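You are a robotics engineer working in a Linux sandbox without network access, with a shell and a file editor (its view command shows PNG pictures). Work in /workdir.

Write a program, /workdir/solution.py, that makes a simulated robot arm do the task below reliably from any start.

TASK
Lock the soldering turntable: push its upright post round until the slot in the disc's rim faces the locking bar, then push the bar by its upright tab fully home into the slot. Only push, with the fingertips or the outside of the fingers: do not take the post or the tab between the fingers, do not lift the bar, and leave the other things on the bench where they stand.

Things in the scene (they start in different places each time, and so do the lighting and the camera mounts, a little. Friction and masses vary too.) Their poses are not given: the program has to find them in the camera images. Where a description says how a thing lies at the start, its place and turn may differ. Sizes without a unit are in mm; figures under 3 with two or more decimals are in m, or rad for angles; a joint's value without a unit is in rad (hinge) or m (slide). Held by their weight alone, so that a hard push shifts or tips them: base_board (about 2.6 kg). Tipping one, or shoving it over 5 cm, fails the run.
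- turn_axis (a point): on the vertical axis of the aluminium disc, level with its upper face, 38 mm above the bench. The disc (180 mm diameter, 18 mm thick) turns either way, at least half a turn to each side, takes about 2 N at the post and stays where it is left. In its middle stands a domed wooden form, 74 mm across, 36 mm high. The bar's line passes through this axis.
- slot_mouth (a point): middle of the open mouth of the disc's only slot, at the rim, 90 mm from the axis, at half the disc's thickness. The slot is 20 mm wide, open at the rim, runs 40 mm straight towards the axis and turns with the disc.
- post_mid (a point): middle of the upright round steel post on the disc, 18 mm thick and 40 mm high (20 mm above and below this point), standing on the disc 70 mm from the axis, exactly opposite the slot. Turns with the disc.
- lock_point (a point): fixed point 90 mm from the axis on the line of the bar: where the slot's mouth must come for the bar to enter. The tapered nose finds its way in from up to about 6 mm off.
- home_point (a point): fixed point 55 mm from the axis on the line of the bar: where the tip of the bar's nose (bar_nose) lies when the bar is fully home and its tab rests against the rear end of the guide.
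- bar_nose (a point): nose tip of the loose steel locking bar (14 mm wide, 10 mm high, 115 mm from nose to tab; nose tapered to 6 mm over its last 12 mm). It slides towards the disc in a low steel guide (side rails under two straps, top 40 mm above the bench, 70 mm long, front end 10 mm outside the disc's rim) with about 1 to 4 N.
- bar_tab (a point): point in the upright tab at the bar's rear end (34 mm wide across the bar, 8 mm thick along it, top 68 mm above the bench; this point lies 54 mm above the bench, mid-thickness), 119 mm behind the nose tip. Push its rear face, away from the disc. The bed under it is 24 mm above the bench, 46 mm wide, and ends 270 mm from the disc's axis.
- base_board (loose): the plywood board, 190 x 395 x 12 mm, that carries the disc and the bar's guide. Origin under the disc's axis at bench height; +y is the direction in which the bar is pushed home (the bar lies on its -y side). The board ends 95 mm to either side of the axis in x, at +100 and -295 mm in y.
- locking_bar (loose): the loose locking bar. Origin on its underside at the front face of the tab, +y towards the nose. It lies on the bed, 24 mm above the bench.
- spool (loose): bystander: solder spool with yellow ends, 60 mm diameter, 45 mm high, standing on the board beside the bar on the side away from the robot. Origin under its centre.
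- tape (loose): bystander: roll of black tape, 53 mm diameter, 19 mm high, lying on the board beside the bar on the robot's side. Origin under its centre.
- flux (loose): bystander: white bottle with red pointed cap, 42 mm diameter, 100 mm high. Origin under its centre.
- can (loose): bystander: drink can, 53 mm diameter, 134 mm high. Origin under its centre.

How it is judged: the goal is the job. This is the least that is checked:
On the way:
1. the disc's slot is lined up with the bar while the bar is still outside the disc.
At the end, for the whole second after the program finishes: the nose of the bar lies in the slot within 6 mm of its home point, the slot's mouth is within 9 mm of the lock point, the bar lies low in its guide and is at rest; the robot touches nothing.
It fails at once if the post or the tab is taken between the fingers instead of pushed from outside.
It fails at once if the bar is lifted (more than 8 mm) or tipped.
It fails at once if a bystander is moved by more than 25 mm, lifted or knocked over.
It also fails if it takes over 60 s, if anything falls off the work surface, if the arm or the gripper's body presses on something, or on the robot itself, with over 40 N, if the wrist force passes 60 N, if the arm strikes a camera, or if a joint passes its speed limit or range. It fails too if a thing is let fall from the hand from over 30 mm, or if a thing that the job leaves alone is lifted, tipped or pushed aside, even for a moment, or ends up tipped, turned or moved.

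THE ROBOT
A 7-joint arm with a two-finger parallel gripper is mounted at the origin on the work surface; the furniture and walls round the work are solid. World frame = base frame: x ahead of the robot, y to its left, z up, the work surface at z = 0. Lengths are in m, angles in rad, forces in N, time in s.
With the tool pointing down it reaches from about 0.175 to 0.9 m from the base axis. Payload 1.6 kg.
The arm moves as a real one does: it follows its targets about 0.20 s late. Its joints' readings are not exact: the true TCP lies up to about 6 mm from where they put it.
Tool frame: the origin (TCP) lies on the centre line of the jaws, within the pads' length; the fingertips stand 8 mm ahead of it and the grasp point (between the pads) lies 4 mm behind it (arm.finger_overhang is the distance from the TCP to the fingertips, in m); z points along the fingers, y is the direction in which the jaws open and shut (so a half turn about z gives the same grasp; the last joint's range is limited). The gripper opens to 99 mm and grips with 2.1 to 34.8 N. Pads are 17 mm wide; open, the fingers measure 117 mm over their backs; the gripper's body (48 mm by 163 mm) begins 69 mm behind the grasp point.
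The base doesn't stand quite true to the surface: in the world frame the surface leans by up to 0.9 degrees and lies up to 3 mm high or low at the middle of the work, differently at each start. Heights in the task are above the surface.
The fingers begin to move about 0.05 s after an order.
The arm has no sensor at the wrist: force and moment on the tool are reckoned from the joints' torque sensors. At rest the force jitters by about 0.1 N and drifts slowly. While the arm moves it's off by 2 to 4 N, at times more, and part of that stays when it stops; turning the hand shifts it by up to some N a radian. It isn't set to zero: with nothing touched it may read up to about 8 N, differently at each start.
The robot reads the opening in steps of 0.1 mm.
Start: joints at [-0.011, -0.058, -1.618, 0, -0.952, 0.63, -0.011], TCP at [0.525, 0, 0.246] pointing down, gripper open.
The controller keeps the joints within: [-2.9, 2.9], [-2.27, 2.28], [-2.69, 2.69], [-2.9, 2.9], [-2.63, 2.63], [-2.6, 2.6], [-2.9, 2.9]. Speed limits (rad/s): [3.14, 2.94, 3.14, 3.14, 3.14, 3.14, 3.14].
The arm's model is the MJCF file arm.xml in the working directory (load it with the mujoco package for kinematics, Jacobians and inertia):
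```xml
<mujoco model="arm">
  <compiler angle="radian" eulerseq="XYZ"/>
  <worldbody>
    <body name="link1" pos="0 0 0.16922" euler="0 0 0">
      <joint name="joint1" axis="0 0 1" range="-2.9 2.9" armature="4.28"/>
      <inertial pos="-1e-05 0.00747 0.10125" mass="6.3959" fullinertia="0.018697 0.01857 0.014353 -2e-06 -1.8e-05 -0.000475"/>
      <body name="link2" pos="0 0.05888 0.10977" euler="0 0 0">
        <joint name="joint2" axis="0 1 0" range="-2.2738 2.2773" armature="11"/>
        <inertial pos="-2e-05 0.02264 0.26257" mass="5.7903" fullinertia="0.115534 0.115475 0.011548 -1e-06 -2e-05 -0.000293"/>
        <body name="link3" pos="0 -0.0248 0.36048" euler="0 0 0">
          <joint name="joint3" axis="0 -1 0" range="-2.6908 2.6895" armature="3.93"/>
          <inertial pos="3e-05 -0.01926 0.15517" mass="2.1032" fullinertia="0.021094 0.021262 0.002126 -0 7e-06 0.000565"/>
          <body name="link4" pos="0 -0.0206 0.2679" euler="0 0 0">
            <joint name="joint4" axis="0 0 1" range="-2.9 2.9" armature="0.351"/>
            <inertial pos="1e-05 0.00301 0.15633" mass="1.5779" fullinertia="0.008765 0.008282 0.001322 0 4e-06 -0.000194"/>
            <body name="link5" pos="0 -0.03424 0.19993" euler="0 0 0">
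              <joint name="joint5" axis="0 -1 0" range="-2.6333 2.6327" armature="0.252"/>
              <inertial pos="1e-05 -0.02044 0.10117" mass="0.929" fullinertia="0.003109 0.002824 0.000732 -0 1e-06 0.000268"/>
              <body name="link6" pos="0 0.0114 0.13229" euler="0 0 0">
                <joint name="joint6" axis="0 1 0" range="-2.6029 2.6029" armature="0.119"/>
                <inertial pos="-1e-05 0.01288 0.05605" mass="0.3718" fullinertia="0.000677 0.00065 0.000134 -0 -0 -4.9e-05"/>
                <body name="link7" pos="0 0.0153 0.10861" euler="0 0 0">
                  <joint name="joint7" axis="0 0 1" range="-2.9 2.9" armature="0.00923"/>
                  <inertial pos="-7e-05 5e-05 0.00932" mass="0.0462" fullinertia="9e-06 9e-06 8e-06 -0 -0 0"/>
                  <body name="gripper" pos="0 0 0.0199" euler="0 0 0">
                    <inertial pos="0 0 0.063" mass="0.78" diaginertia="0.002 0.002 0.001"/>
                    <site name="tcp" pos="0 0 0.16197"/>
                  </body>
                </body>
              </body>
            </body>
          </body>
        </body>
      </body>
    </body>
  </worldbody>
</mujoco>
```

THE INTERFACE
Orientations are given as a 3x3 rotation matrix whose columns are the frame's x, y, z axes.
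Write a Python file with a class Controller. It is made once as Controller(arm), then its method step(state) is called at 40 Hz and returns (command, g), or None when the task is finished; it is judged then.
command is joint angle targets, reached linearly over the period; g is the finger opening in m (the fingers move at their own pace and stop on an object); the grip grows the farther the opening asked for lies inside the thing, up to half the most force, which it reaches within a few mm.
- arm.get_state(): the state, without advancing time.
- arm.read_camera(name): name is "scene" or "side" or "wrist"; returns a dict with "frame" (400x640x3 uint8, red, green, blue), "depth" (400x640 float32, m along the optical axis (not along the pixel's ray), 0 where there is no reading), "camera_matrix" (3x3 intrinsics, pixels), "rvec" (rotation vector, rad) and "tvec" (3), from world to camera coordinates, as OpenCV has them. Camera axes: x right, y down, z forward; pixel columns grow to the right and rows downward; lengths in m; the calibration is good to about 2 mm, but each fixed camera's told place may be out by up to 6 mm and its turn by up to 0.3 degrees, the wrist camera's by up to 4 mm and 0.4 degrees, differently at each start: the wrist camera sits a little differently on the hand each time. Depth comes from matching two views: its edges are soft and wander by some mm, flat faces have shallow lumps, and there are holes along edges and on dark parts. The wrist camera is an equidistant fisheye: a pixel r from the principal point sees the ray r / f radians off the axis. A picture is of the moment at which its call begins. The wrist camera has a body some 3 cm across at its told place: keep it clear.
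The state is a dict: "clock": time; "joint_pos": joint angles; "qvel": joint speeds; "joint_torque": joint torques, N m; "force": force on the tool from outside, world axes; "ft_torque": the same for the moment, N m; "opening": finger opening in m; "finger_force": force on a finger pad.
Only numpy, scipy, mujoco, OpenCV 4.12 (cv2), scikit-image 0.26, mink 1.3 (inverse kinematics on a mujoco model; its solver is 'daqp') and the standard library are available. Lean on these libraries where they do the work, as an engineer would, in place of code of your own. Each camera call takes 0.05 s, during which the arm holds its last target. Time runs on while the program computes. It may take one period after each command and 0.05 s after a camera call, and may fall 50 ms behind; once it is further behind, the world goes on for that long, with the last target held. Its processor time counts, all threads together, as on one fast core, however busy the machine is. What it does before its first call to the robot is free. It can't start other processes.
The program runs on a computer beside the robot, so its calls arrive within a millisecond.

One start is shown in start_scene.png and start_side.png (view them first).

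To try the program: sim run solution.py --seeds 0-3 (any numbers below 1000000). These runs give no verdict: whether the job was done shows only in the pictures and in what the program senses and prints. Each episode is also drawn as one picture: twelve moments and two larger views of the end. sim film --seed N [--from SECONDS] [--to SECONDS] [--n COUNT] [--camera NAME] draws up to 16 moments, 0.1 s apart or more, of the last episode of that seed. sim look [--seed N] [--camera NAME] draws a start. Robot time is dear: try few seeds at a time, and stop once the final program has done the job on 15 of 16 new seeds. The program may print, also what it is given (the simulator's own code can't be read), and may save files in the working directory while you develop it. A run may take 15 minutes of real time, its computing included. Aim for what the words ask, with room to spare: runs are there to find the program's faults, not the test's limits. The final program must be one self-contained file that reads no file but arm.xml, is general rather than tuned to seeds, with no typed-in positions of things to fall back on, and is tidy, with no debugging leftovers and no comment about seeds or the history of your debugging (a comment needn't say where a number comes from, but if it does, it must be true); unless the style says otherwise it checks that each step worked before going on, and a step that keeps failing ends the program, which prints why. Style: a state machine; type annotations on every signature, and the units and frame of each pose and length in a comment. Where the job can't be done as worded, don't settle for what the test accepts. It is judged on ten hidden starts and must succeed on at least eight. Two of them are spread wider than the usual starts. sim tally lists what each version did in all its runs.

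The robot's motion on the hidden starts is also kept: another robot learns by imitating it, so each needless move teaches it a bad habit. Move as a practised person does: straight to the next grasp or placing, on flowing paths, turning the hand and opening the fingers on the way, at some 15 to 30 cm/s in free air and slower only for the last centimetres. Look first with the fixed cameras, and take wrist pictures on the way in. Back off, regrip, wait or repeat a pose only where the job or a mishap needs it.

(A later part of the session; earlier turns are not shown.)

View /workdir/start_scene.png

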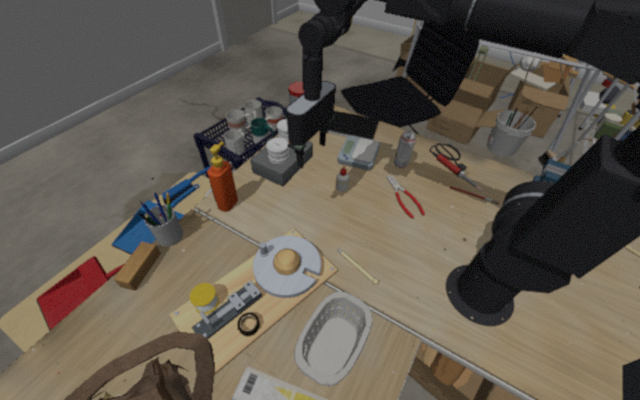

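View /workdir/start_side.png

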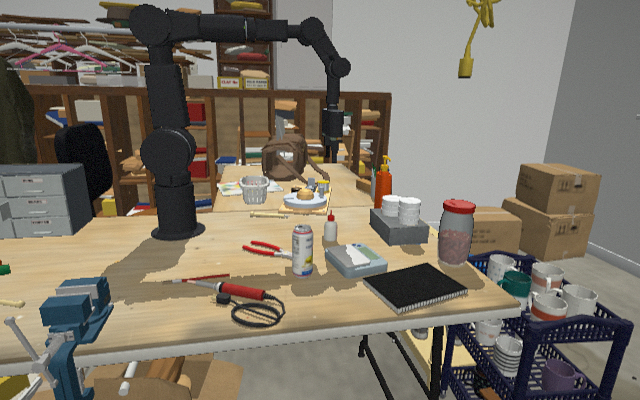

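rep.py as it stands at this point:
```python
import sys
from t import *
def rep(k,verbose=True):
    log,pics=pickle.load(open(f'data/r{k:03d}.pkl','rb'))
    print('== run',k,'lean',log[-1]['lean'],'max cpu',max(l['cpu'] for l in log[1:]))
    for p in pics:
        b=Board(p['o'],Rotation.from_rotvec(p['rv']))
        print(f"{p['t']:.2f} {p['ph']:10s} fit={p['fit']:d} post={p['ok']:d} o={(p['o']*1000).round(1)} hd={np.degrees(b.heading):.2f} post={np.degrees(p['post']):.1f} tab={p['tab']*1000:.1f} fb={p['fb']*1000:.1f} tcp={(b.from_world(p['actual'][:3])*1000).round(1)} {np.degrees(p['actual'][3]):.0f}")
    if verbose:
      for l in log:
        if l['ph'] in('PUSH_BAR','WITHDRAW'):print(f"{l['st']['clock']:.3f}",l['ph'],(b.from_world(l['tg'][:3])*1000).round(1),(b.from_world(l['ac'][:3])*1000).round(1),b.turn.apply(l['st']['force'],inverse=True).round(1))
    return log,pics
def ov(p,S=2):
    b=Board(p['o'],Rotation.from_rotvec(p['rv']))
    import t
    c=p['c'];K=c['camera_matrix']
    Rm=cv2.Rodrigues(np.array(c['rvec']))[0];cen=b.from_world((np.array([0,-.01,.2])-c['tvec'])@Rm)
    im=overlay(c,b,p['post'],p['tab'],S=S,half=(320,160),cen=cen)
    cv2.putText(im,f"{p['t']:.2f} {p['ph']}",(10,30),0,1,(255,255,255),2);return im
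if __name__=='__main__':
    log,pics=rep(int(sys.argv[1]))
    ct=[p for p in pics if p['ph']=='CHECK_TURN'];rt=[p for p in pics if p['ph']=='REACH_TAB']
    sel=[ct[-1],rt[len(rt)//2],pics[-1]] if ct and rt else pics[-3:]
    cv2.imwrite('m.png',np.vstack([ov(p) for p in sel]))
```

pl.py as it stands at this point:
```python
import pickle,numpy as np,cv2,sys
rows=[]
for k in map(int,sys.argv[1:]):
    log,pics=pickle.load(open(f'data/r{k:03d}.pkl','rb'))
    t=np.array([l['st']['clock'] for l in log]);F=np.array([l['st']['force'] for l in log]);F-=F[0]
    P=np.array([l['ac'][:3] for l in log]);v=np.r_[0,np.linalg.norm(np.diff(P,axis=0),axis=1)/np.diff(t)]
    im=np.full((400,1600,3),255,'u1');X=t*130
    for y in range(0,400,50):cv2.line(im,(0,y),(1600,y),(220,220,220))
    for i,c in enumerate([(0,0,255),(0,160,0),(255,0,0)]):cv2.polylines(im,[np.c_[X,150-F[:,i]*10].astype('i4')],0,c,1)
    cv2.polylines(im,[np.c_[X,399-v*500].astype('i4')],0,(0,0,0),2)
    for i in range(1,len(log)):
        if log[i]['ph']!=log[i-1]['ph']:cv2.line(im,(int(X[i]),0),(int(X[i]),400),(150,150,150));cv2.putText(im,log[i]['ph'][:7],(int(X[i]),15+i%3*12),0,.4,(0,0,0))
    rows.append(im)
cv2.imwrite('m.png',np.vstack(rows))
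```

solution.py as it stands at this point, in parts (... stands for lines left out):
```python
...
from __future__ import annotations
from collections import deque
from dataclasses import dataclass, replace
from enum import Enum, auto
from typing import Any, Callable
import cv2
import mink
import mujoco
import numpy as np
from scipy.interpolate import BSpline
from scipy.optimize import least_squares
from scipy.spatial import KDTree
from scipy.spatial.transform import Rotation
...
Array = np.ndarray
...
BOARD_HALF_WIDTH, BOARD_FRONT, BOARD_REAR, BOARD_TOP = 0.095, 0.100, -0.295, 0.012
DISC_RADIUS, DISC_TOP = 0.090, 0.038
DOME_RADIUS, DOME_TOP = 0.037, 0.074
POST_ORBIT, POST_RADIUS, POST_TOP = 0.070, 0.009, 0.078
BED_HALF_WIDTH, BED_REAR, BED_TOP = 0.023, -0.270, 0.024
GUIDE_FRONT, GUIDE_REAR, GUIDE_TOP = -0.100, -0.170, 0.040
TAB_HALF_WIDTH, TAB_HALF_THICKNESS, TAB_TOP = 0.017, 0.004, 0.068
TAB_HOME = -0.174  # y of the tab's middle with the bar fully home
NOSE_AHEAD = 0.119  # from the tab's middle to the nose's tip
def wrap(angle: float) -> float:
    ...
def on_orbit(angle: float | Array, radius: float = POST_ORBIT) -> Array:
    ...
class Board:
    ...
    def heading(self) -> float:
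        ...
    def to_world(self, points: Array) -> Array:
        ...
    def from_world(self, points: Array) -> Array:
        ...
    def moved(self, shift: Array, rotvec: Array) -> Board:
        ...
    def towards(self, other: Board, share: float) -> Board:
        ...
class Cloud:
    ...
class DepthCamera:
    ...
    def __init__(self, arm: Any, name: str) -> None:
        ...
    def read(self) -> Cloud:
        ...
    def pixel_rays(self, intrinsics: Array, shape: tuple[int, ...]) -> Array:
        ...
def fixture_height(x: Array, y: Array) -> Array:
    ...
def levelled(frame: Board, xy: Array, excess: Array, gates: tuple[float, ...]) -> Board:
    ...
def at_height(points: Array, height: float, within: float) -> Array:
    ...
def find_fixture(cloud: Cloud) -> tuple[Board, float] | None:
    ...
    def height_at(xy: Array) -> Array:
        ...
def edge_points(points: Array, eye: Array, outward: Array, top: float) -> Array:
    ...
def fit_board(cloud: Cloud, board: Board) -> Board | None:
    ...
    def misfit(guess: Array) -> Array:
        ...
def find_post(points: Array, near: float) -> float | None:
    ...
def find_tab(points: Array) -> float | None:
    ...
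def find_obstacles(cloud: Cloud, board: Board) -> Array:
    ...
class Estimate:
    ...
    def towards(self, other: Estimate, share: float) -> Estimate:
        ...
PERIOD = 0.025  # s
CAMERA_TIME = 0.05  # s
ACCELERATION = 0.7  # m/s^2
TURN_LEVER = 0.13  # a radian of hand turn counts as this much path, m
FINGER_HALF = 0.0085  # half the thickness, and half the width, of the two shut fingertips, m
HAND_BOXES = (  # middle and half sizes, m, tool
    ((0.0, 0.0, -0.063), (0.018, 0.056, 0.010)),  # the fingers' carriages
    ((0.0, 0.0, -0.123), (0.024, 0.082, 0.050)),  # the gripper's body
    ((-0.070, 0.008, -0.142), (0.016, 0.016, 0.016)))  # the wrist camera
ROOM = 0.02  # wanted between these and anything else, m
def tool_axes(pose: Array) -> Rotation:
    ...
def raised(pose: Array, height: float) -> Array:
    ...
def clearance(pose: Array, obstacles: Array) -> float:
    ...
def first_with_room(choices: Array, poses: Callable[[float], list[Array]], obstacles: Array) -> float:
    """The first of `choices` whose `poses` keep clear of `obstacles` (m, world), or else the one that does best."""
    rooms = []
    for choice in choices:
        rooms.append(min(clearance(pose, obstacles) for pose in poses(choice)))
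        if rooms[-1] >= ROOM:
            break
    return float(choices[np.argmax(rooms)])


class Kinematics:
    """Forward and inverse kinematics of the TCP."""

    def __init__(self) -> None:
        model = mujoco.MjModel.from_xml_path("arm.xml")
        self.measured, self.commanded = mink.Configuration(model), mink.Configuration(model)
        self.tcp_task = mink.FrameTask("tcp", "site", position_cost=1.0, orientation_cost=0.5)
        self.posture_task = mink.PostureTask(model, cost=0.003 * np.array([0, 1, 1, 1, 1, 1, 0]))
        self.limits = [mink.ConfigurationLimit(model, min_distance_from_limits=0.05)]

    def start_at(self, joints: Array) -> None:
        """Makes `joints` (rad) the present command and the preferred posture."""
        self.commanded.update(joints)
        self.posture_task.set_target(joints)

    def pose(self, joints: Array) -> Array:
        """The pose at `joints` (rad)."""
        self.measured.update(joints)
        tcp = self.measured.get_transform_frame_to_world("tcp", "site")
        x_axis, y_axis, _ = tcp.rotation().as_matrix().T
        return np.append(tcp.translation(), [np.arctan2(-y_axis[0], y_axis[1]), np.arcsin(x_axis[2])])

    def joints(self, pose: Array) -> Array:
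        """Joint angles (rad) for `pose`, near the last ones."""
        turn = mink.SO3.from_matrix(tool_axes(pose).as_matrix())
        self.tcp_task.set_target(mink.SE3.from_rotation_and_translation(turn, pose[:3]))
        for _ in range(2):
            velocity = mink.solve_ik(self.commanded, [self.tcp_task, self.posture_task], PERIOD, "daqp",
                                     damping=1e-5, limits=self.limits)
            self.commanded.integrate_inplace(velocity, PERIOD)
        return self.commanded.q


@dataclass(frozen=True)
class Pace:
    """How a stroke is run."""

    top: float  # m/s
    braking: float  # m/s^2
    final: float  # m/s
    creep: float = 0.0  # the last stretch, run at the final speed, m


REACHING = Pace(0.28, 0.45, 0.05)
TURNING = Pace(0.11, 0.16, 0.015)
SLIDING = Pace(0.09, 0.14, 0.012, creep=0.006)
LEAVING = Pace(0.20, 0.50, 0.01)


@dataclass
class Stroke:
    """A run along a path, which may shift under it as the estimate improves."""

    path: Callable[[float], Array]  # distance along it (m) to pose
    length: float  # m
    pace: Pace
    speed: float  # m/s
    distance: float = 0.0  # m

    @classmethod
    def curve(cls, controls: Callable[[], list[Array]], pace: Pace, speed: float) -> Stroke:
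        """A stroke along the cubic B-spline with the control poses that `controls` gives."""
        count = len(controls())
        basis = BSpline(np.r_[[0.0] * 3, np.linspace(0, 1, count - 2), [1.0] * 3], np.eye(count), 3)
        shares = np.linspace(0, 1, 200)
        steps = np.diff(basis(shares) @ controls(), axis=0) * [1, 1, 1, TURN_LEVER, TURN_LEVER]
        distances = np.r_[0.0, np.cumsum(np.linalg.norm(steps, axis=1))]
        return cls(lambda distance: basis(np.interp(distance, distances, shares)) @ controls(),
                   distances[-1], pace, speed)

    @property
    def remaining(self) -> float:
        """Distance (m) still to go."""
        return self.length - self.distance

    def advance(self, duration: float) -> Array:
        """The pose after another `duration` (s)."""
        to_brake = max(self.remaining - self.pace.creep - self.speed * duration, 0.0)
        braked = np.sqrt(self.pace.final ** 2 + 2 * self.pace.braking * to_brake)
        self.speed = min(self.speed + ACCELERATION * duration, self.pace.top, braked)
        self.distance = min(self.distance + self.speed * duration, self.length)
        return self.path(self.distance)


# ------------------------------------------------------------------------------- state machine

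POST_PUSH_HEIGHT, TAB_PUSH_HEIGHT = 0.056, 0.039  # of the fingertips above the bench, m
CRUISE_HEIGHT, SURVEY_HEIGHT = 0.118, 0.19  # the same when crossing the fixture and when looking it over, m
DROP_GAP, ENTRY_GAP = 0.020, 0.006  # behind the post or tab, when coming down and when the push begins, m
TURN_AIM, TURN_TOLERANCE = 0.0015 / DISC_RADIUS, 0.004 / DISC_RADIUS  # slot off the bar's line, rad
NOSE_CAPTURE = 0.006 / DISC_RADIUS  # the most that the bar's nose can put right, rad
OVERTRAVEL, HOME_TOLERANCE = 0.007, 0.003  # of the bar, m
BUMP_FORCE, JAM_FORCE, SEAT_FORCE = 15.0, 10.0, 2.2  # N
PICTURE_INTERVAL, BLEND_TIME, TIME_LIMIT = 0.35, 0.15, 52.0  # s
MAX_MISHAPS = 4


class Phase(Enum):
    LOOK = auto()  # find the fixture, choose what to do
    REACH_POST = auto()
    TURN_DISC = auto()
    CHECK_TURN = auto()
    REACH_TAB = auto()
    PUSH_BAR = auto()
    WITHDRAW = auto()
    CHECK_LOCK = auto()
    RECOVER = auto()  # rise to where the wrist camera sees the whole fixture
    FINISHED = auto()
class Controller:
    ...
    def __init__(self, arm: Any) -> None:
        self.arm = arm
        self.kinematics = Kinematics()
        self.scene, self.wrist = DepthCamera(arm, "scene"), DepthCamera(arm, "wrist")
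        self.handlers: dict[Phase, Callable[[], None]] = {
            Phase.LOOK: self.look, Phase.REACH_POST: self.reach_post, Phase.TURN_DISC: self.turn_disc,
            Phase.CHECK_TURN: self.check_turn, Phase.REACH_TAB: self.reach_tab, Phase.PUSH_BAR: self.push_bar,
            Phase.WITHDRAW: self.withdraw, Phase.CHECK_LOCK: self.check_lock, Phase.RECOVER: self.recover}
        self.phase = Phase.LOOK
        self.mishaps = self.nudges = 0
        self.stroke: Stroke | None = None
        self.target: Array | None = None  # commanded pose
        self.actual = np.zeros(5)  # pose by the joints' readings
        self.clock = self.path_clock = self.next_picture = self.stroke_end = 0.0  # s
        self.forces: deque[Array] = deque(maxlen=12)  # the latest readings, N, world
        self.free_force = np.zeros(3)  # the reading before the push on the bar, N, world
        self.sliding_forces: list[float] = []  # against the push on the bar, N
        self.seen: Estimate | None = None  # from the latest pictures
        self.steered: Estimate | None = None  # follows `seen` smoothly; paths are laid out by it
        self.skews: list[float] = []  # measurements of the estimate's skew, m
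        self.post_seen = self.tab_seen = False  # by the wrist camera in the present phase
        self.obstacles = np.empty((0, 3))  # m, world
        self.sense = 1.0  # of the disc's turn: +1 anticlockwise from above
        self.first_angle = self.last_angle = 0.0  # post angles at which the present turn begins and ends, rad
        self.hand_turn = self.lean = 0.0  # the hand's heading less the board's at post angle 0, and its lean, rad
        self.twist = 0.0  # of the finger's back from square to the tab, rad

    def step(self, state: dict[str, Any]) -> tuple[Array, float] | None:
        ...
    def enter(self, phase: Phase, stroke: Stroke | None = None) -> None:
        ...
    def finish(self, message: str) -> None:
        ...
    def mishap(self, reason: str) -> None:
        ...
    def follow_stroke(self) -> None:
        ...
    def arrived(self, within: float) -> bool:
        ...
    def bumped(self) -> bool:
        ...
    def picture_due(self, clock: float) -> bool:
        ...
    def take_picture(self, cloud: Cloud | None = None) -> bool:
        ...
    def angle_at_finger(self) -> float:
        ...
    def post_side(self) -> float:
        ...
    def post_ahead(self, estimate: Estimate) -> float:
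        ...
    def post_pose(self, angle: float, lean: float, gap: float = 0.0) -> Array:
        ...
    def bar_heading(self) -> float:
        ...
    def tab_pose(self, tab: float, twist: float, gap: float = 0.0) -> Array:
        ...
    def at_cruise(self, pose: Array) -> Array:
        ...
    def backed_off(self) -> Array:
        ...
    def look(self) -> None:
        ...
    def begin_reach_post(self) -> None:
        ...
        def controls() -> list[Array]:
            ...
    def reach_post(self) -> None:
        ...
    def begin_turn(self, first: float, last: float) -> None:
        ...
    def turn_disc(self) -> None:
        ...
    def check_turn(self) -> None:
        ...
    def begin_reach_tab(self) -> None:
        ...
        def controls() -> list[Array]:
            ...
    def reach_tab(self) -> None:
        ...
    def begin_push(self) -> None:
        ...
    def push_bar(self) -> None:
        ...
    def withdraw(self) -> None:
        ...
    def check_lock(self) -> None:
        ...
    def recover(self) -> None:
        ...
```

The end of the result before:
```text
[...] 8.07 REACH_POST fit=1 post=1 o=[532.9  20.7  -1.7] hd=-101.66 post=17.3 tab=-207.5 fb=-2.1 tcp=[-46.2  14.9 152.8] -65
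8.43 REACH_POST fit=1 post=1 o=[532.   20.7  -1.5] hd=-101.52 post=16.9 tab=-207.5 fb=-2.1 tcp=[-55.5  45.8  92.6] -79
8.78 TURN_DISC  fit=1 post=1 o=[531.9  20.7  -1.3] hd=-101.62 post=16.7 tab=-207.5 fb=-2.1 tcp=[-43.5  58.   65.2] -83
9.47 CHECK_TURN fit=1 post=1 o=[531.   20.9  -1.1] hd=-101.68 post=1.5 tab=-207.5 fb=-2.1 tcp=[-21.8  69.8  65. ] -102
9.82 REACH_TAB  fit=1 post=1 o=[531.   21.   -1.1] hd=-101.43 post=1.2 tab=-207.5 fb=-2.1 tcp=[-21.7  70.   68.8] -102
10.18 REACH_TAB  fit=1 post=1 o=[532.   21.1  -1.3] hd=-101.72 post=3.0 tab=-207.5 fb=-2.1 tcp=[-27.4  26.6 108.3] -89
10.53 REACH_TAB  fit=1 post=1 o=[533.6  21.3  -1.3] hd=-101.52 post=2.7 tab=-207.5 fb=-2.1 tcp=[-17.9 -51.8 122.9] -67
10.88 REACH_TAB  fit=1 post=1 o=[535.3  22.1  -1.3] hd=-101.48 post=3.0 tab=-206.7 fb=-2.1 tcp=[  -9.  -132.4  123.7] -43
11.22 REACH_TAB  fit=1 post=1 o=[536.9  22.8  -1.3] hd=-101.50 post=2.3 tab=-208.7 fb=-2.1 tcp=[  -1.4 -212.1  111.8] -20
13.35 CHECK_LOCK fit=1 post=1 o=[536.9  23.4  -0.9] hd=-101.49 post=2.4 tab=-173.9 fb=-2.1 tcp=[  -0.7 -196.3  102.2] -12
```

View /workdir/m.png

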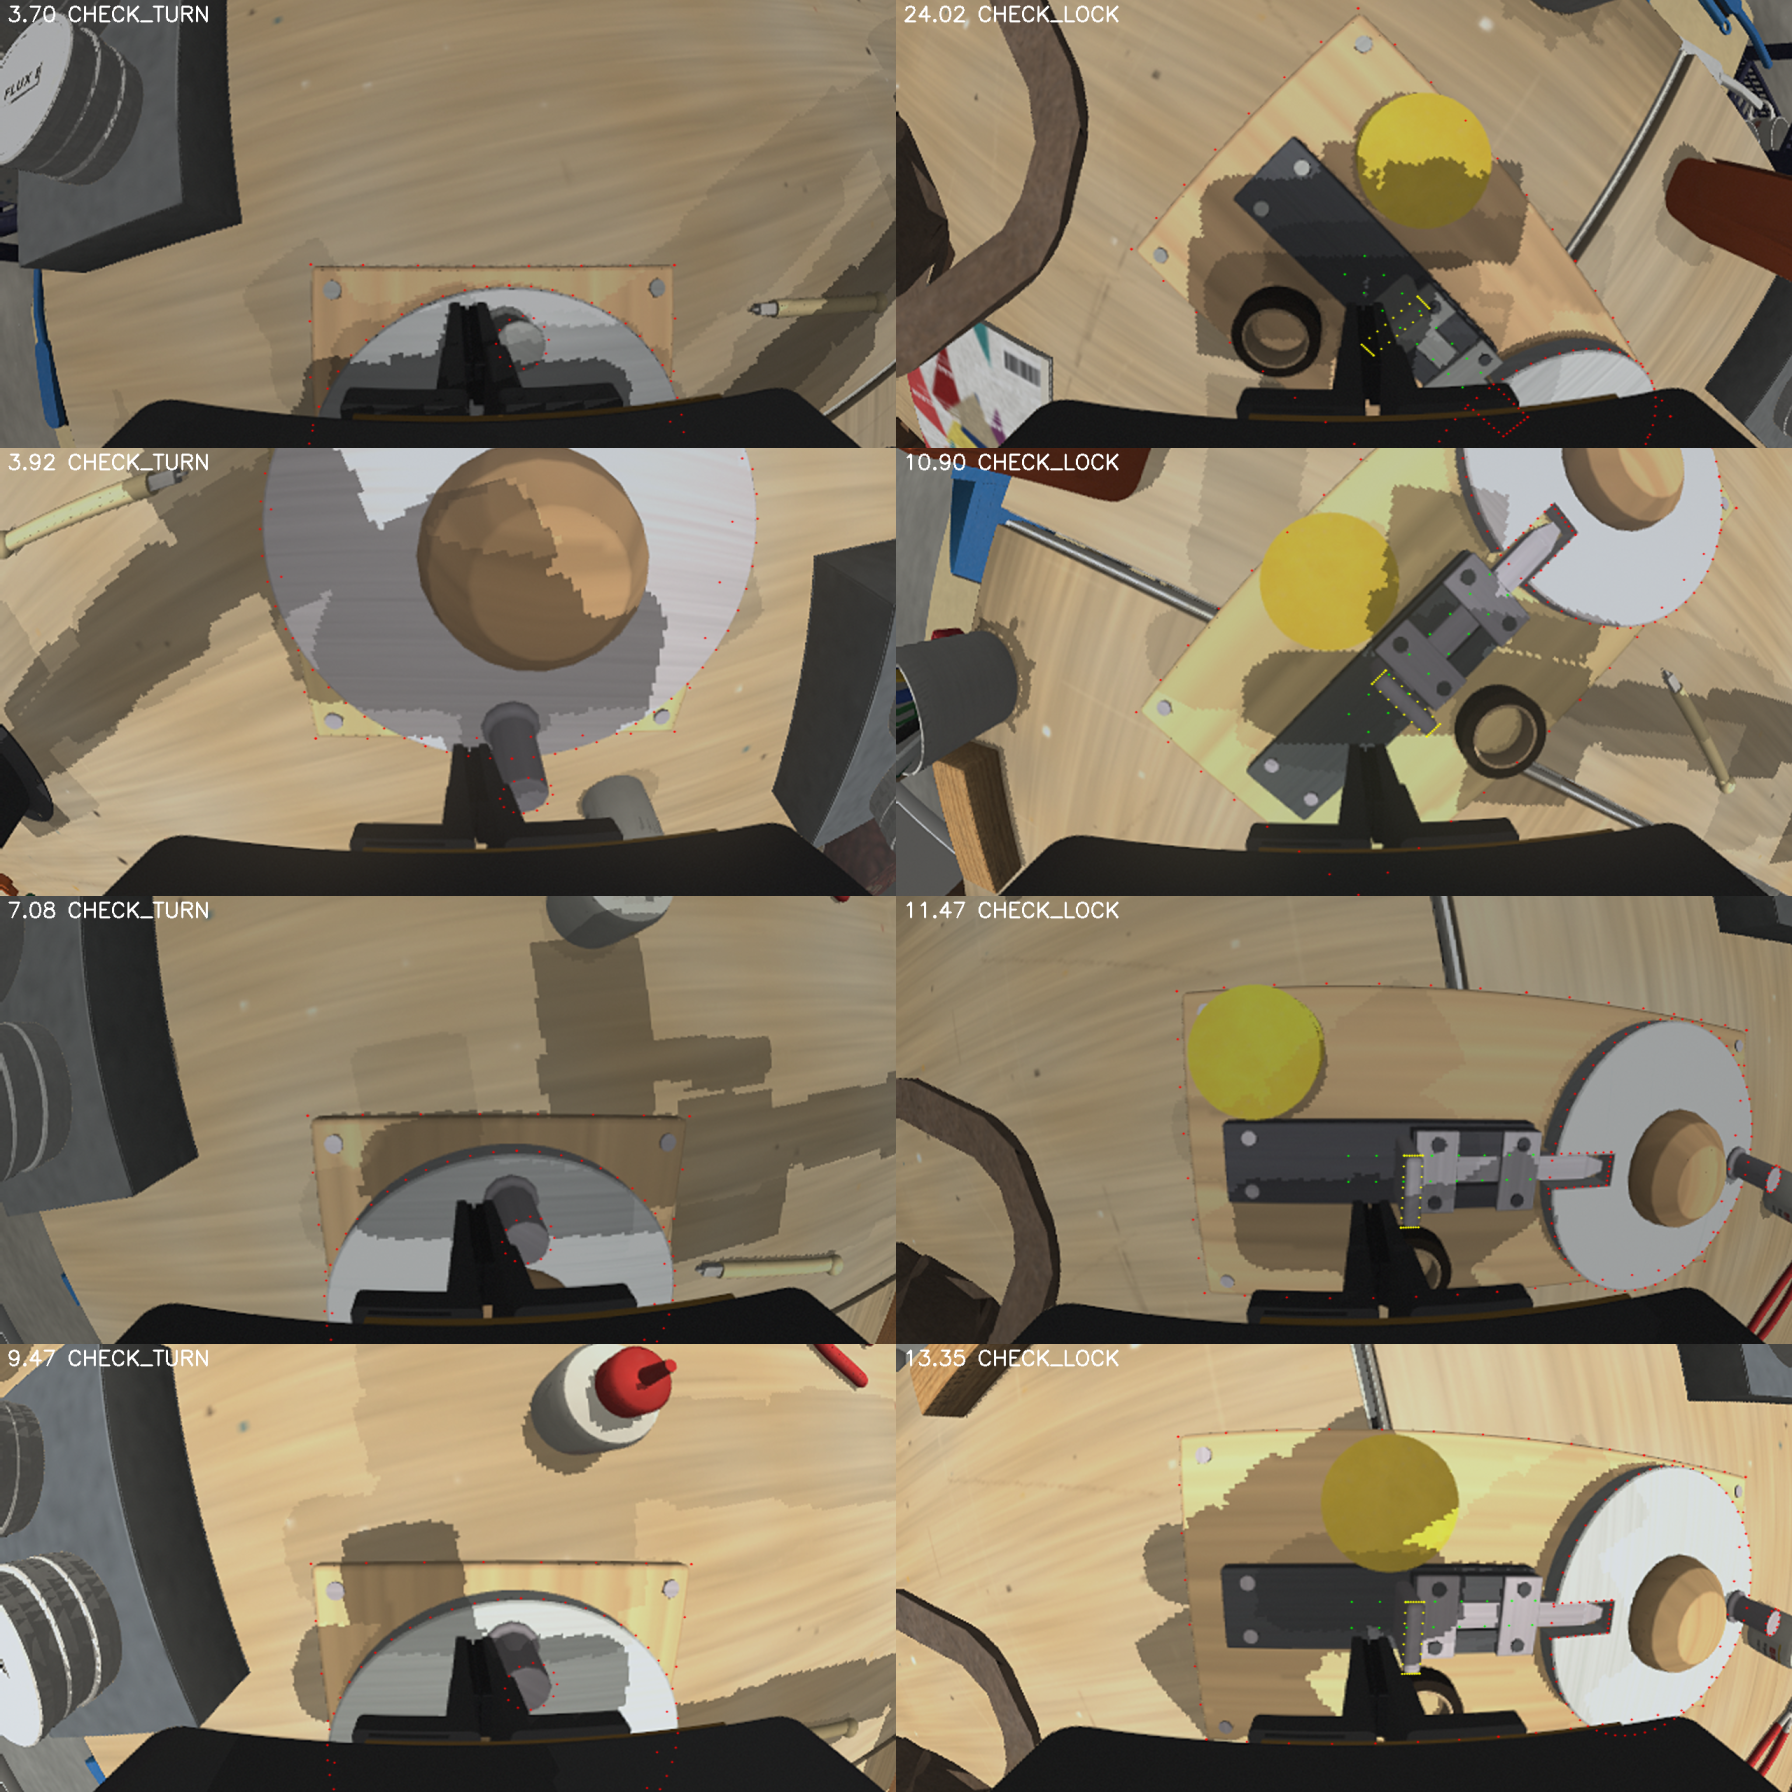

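```bash
cd /workdir; cat > z.py <<'E'
from rep import *
ims=[]
for k in (0,3,6,11,4,5,7):
    log,pics=pickle.load(open(f'data/r{k:03d}.pkl','rb'))
    p=[p for p in pics if p['ph']=='CHECK_TURN'][-1];b=Board(p['o'],Rotation.from_rotvec(p['rv']))
    c=dict(p['c']);c['frame']=np.clip((c['frame']/255.)**.6*255,0,255).astype('u1')
    a=overlay(c,b,p['post'],None,S=7,half=(30,22),cen=np.r_[on_orbit(p['post']),.078])
    l=overlay(c,b,None,None,S=7,half=(30,22),cen=np.r_[.085,.03,.038]);r=overlay(c,b,None,None,S=7,half=(30,22),cen=np.r_[-.085,.03,.038])
    P=b.from_world(DepthCamera(A({'wrist':p['c']}),'wrist').read().points);o=on_orbit(p['post'])
    Q=P[(np.linalg.norm(P[:,:2]-o,axis=1)<.025)&(P[:,2]>.05)&(P[:,2]<.09)];Q=Q[np.argsort(-abs(Q[:,2]-.078))]
    im=np.zeros((308,420,3),'u1');s=np.sign(-b.from_world(p['actual'][:3])[0])
    for q in Q:cv2.circle(im,(int(210+s*(q[0]-o[0])*9000),int(154-s*(q[1]-o[1])*9000)),2,tuple(map(int,cv2.applyColorMap(np.uint8([[(q[2]-.05)/.04*255]]),cv2.COLORMAP_TURBO)[0,0])),-1)
    cv2.circle(im,(210,154),81,(255,255,255));ims.append(np.hstack([a,im,l,r]))
cv2.imwrite('m.png',np.vstack(ims))
E
python z.py
```

View /workdir/m.png

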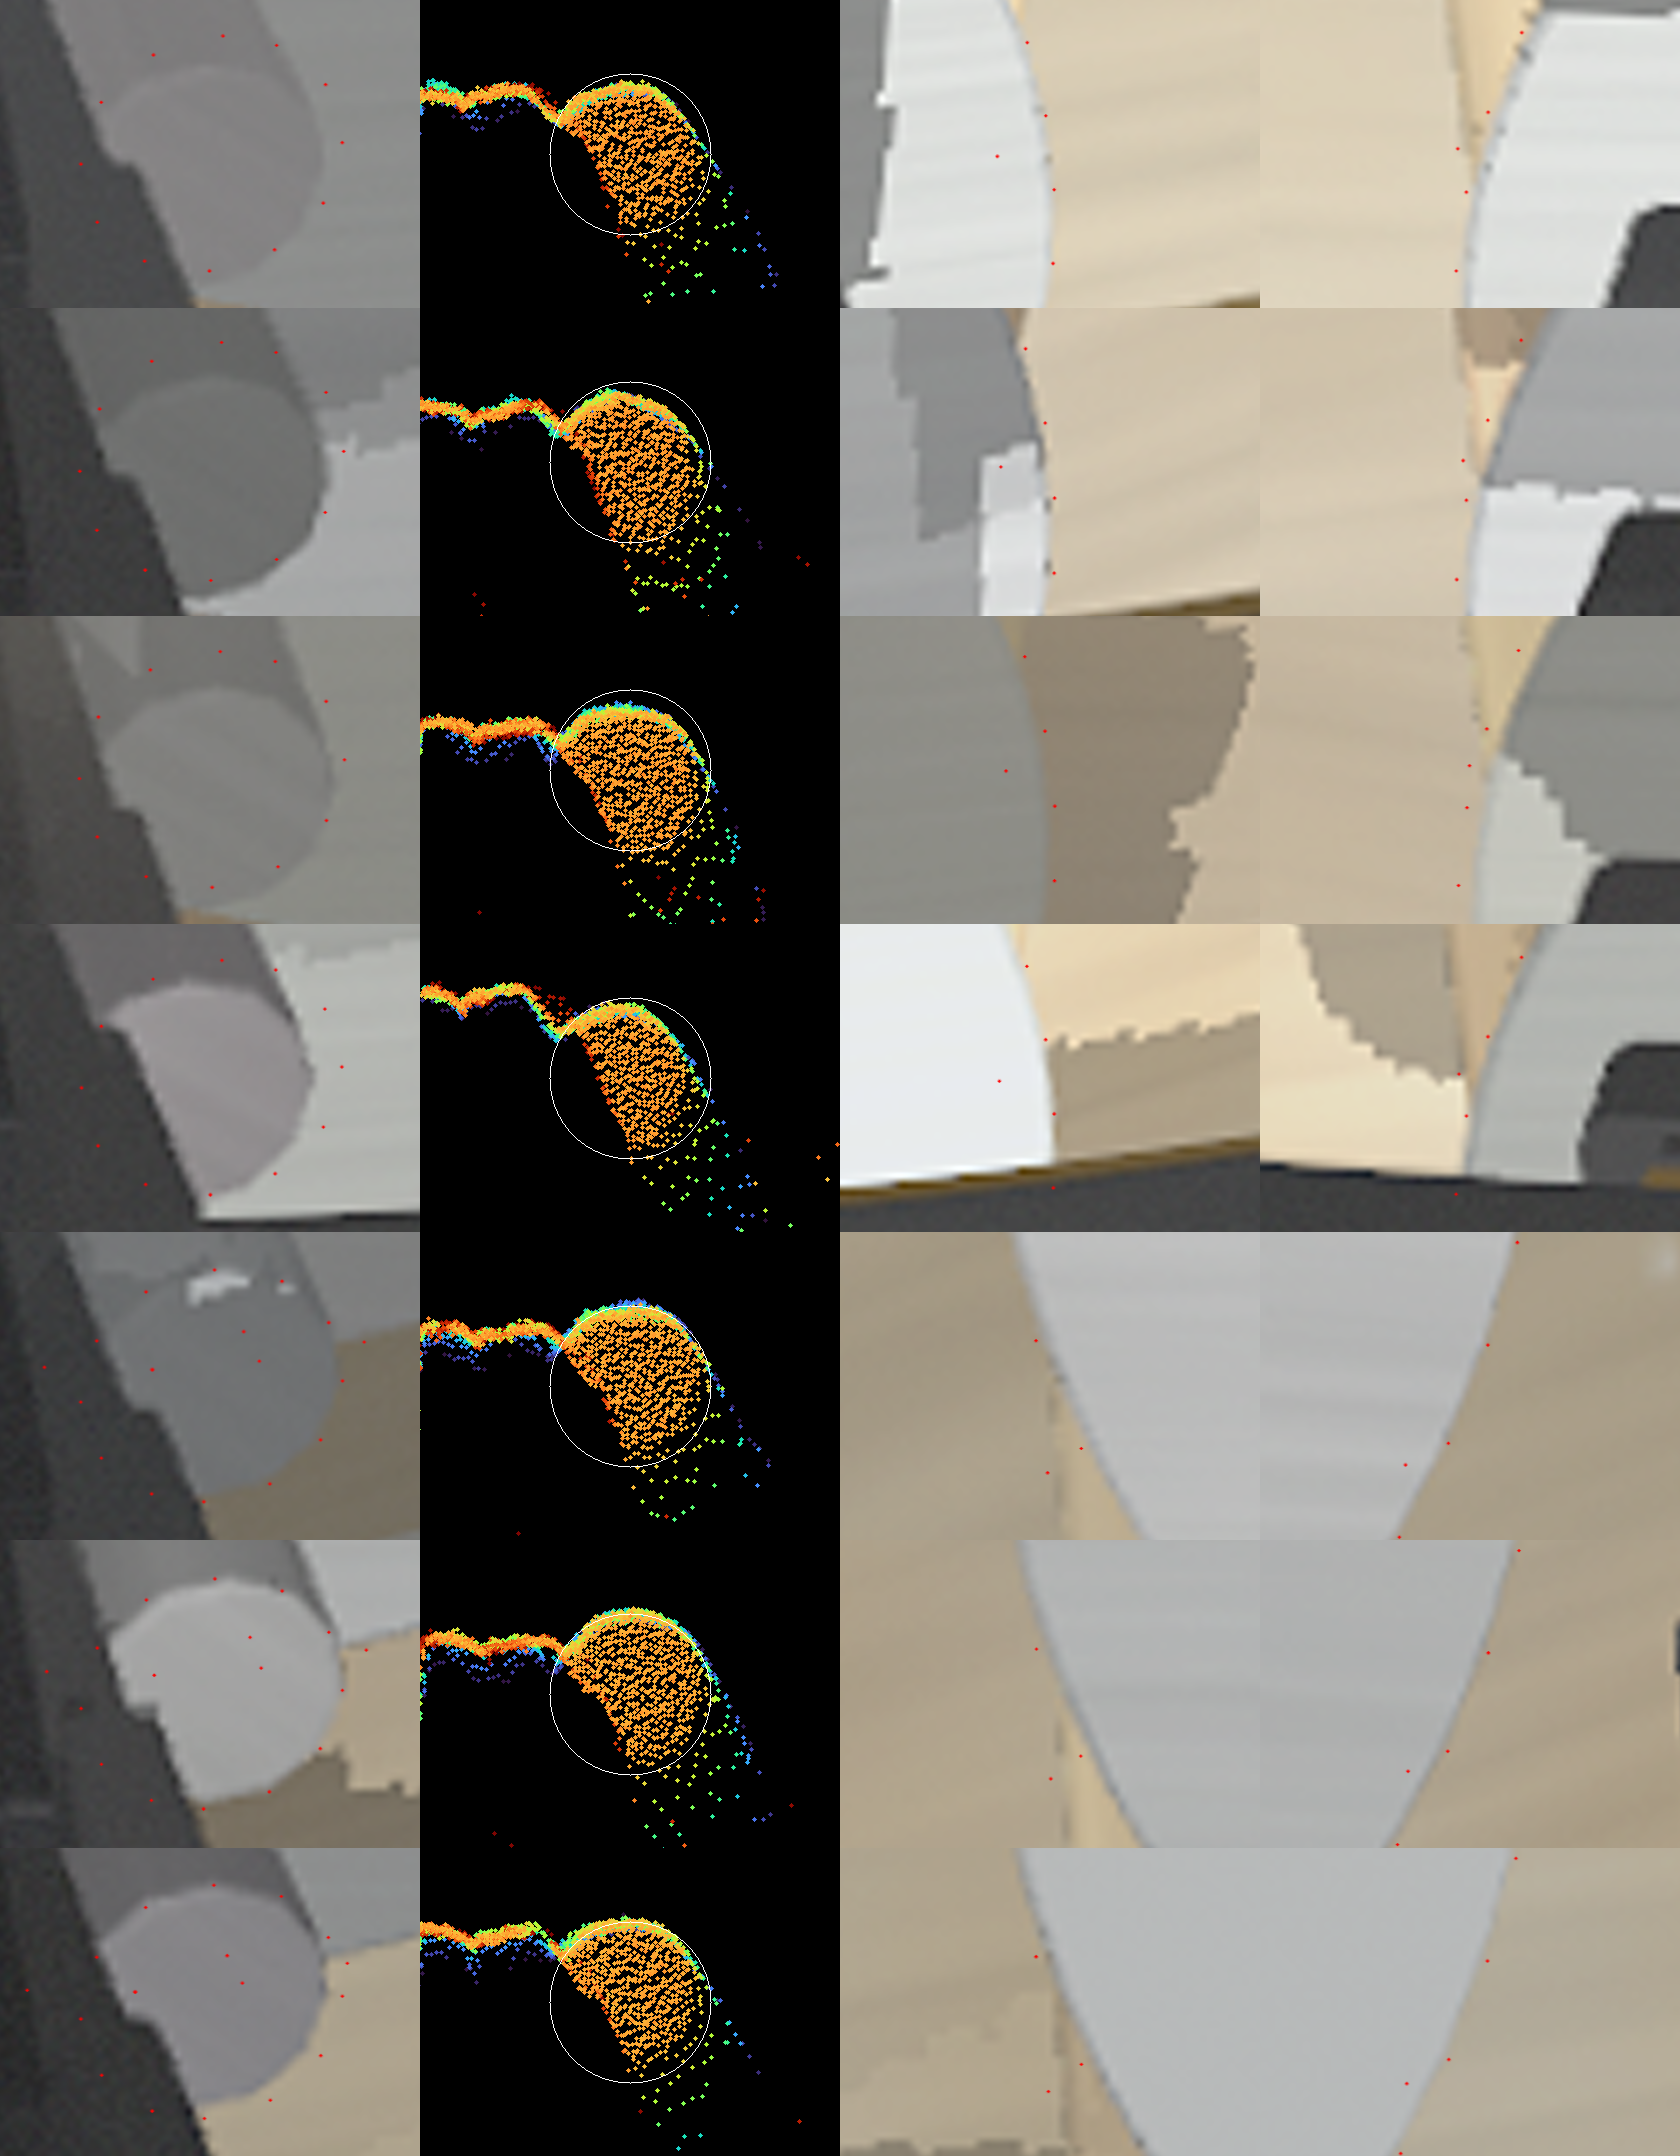

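```bash
cd /workdir; cat > z2.py <<'E'
from rep import *
def wall(P,a):
    o=on_orbit(a);W=at_height(P,.06,.013)[:,:2];W=W[np.linalg.norm(W-o,axis=1)<.011]
    if len(W)<30:return np.nan
    c=least_squares(lambda c:np.linalg.norm(W-c,axis=1)-.009,o,loss='cauchy',f_scale=.0005).x
    return np.arctan2(-c[0],c[1])
def lead(P,a,s):
    o=on_orbit(a);W=at_height(P,.078,.004)[:,:2];W=W[np.linalg.norm(W-o,axis=1)<.012]
    return a+s*(np.percentile((W-o)@on_orbit(a+s*np.pi/2,1),97)-.0075)/.07
for k in range(12):
    log,pics=pickle.load(open(f'data/r{k:03d}.pkl','rb'))
    i=[i for i,p in enumerate(pics) if p['ph']=='CHECK_TURN'][-1];out=[]
    for j,p in enumerate(pics[i:i+7]):
        if not p['ok'] or p['ph'] not in('CHECK_TURN','REACH_TAB'):continue
        b=Board(p['o'],Rotation.from_rotvec(p['rv']));P=b.from_world(DepthCamera(A({'wrist':p['c']}),'wrist').read().points)
        if j==0:
            x0=b.from_world(p['actual'][:3])[0];s=np.sign(x0)
            more=max(s*(x0-b.from_world(l['ac'][:3])[0]) for l in log if p['t']<=l['st']['clock']<p['t']+.4)/.07
            togo=s*(x0-b.from_world([l['tg'] for l in log if l['st']['clock']<p['t']][-1][:3])[0])/.07
        out.append(s*np.degrees([p['post'],wall(P,p['post']),lead(P,p['post'],s)]))
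    out=np.array(out);print(k,s,'togo %.2f more %.2f'%(np.degrees(togo),np.degrees(more)),'err cen/wall/lead',(out[0]+np.degrees(more)-out[2:,0].mean()).round(2),'later cen',out[2:,0].round(1),'wall',out[2:,1].round(1))
E
python z2.py
```

```text
0 -1.0 togo 0.57 more 0.23 err cen/wall/lead [1.57 1.04 0.99] later cen [-1.9 -2.2 -1.8 -2.3] wall [-0.9 -0.9  0.1 -1.2]
1 1.0 togo 0.69 more 0.34 err cen/wall/lead [-0.8  -0.67 -1.26] later cen [ 0.3 -0.6] wall [-1.  -0.8]
2 1.0 togo 0.65 more 0.31 err cen/wall/lead [-1.36 -0.94 -1.66] later cen [0.5 0.7] wall [-0.5 -1.4]
3 -1.0 togo 0.67 more 0.33 err cen/wall/lead [1.23 0.42 0.18] later cen [-1.5 -2.3 -1.5 -1.2] wall [-0.5 -0.9 -0.5 -1.1]
4 1.0 togo 1.49 more 0.71 err cen/wall/lead [-0.62 -0.67 -1.01] later cen [ 0.  -1.5] wall [-1.6 -1.2]
5 1.0 togo 1.21 more 0.63 err cen/wall/lead [-1.45 -1.04 -1.92] later cen [0.5 0.4] wall [-0.9 -2.2]
6 -1.0 togo 1.53 more 0.91 err cen/wall/lead [ 0.59  0.05 -0.16] later cen [-0.2 -0.6 -0.1 -0.6] wall [0.7 0.5 0.7 0.5]
7 1.0 togo 1.49 more 0.79 err cen/wall/lead [-0.24 -0.74 -1.15] later cen [ 0.8 -0.7] wall [-1.2 -0.8]
8 -1.0 togo 1.61 more 0.90 err cen/wall/lead [1.53 1.14 0.7 ] later cen [-1.3 -1.3 -1.9] wall [-0.5 -0.6 -0.7]
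9 1.0 togo 1.23 more 0.94 err cen/wall/lead [-0.25 -1.08 -1.77] later cen [ 1.1 -0.9] wall [-0.8 -2.4]
10 -1.0 togo 1.44 more 0.75 err cen/wall/lead [1.43 0.75 0.16] later cen [-1.2 -1.3 -1.3 -1.4] wall [-0.1 -0.4 -0.1  0.4]
11 -1.0 togo 1.46 more 0.72 err cen/wall/lead [1.97 0.69 0.34] later cen [-3.  -2.7 -3.  -2.3] wall [-2.3 -1.8 -1.2 -2.5]
```

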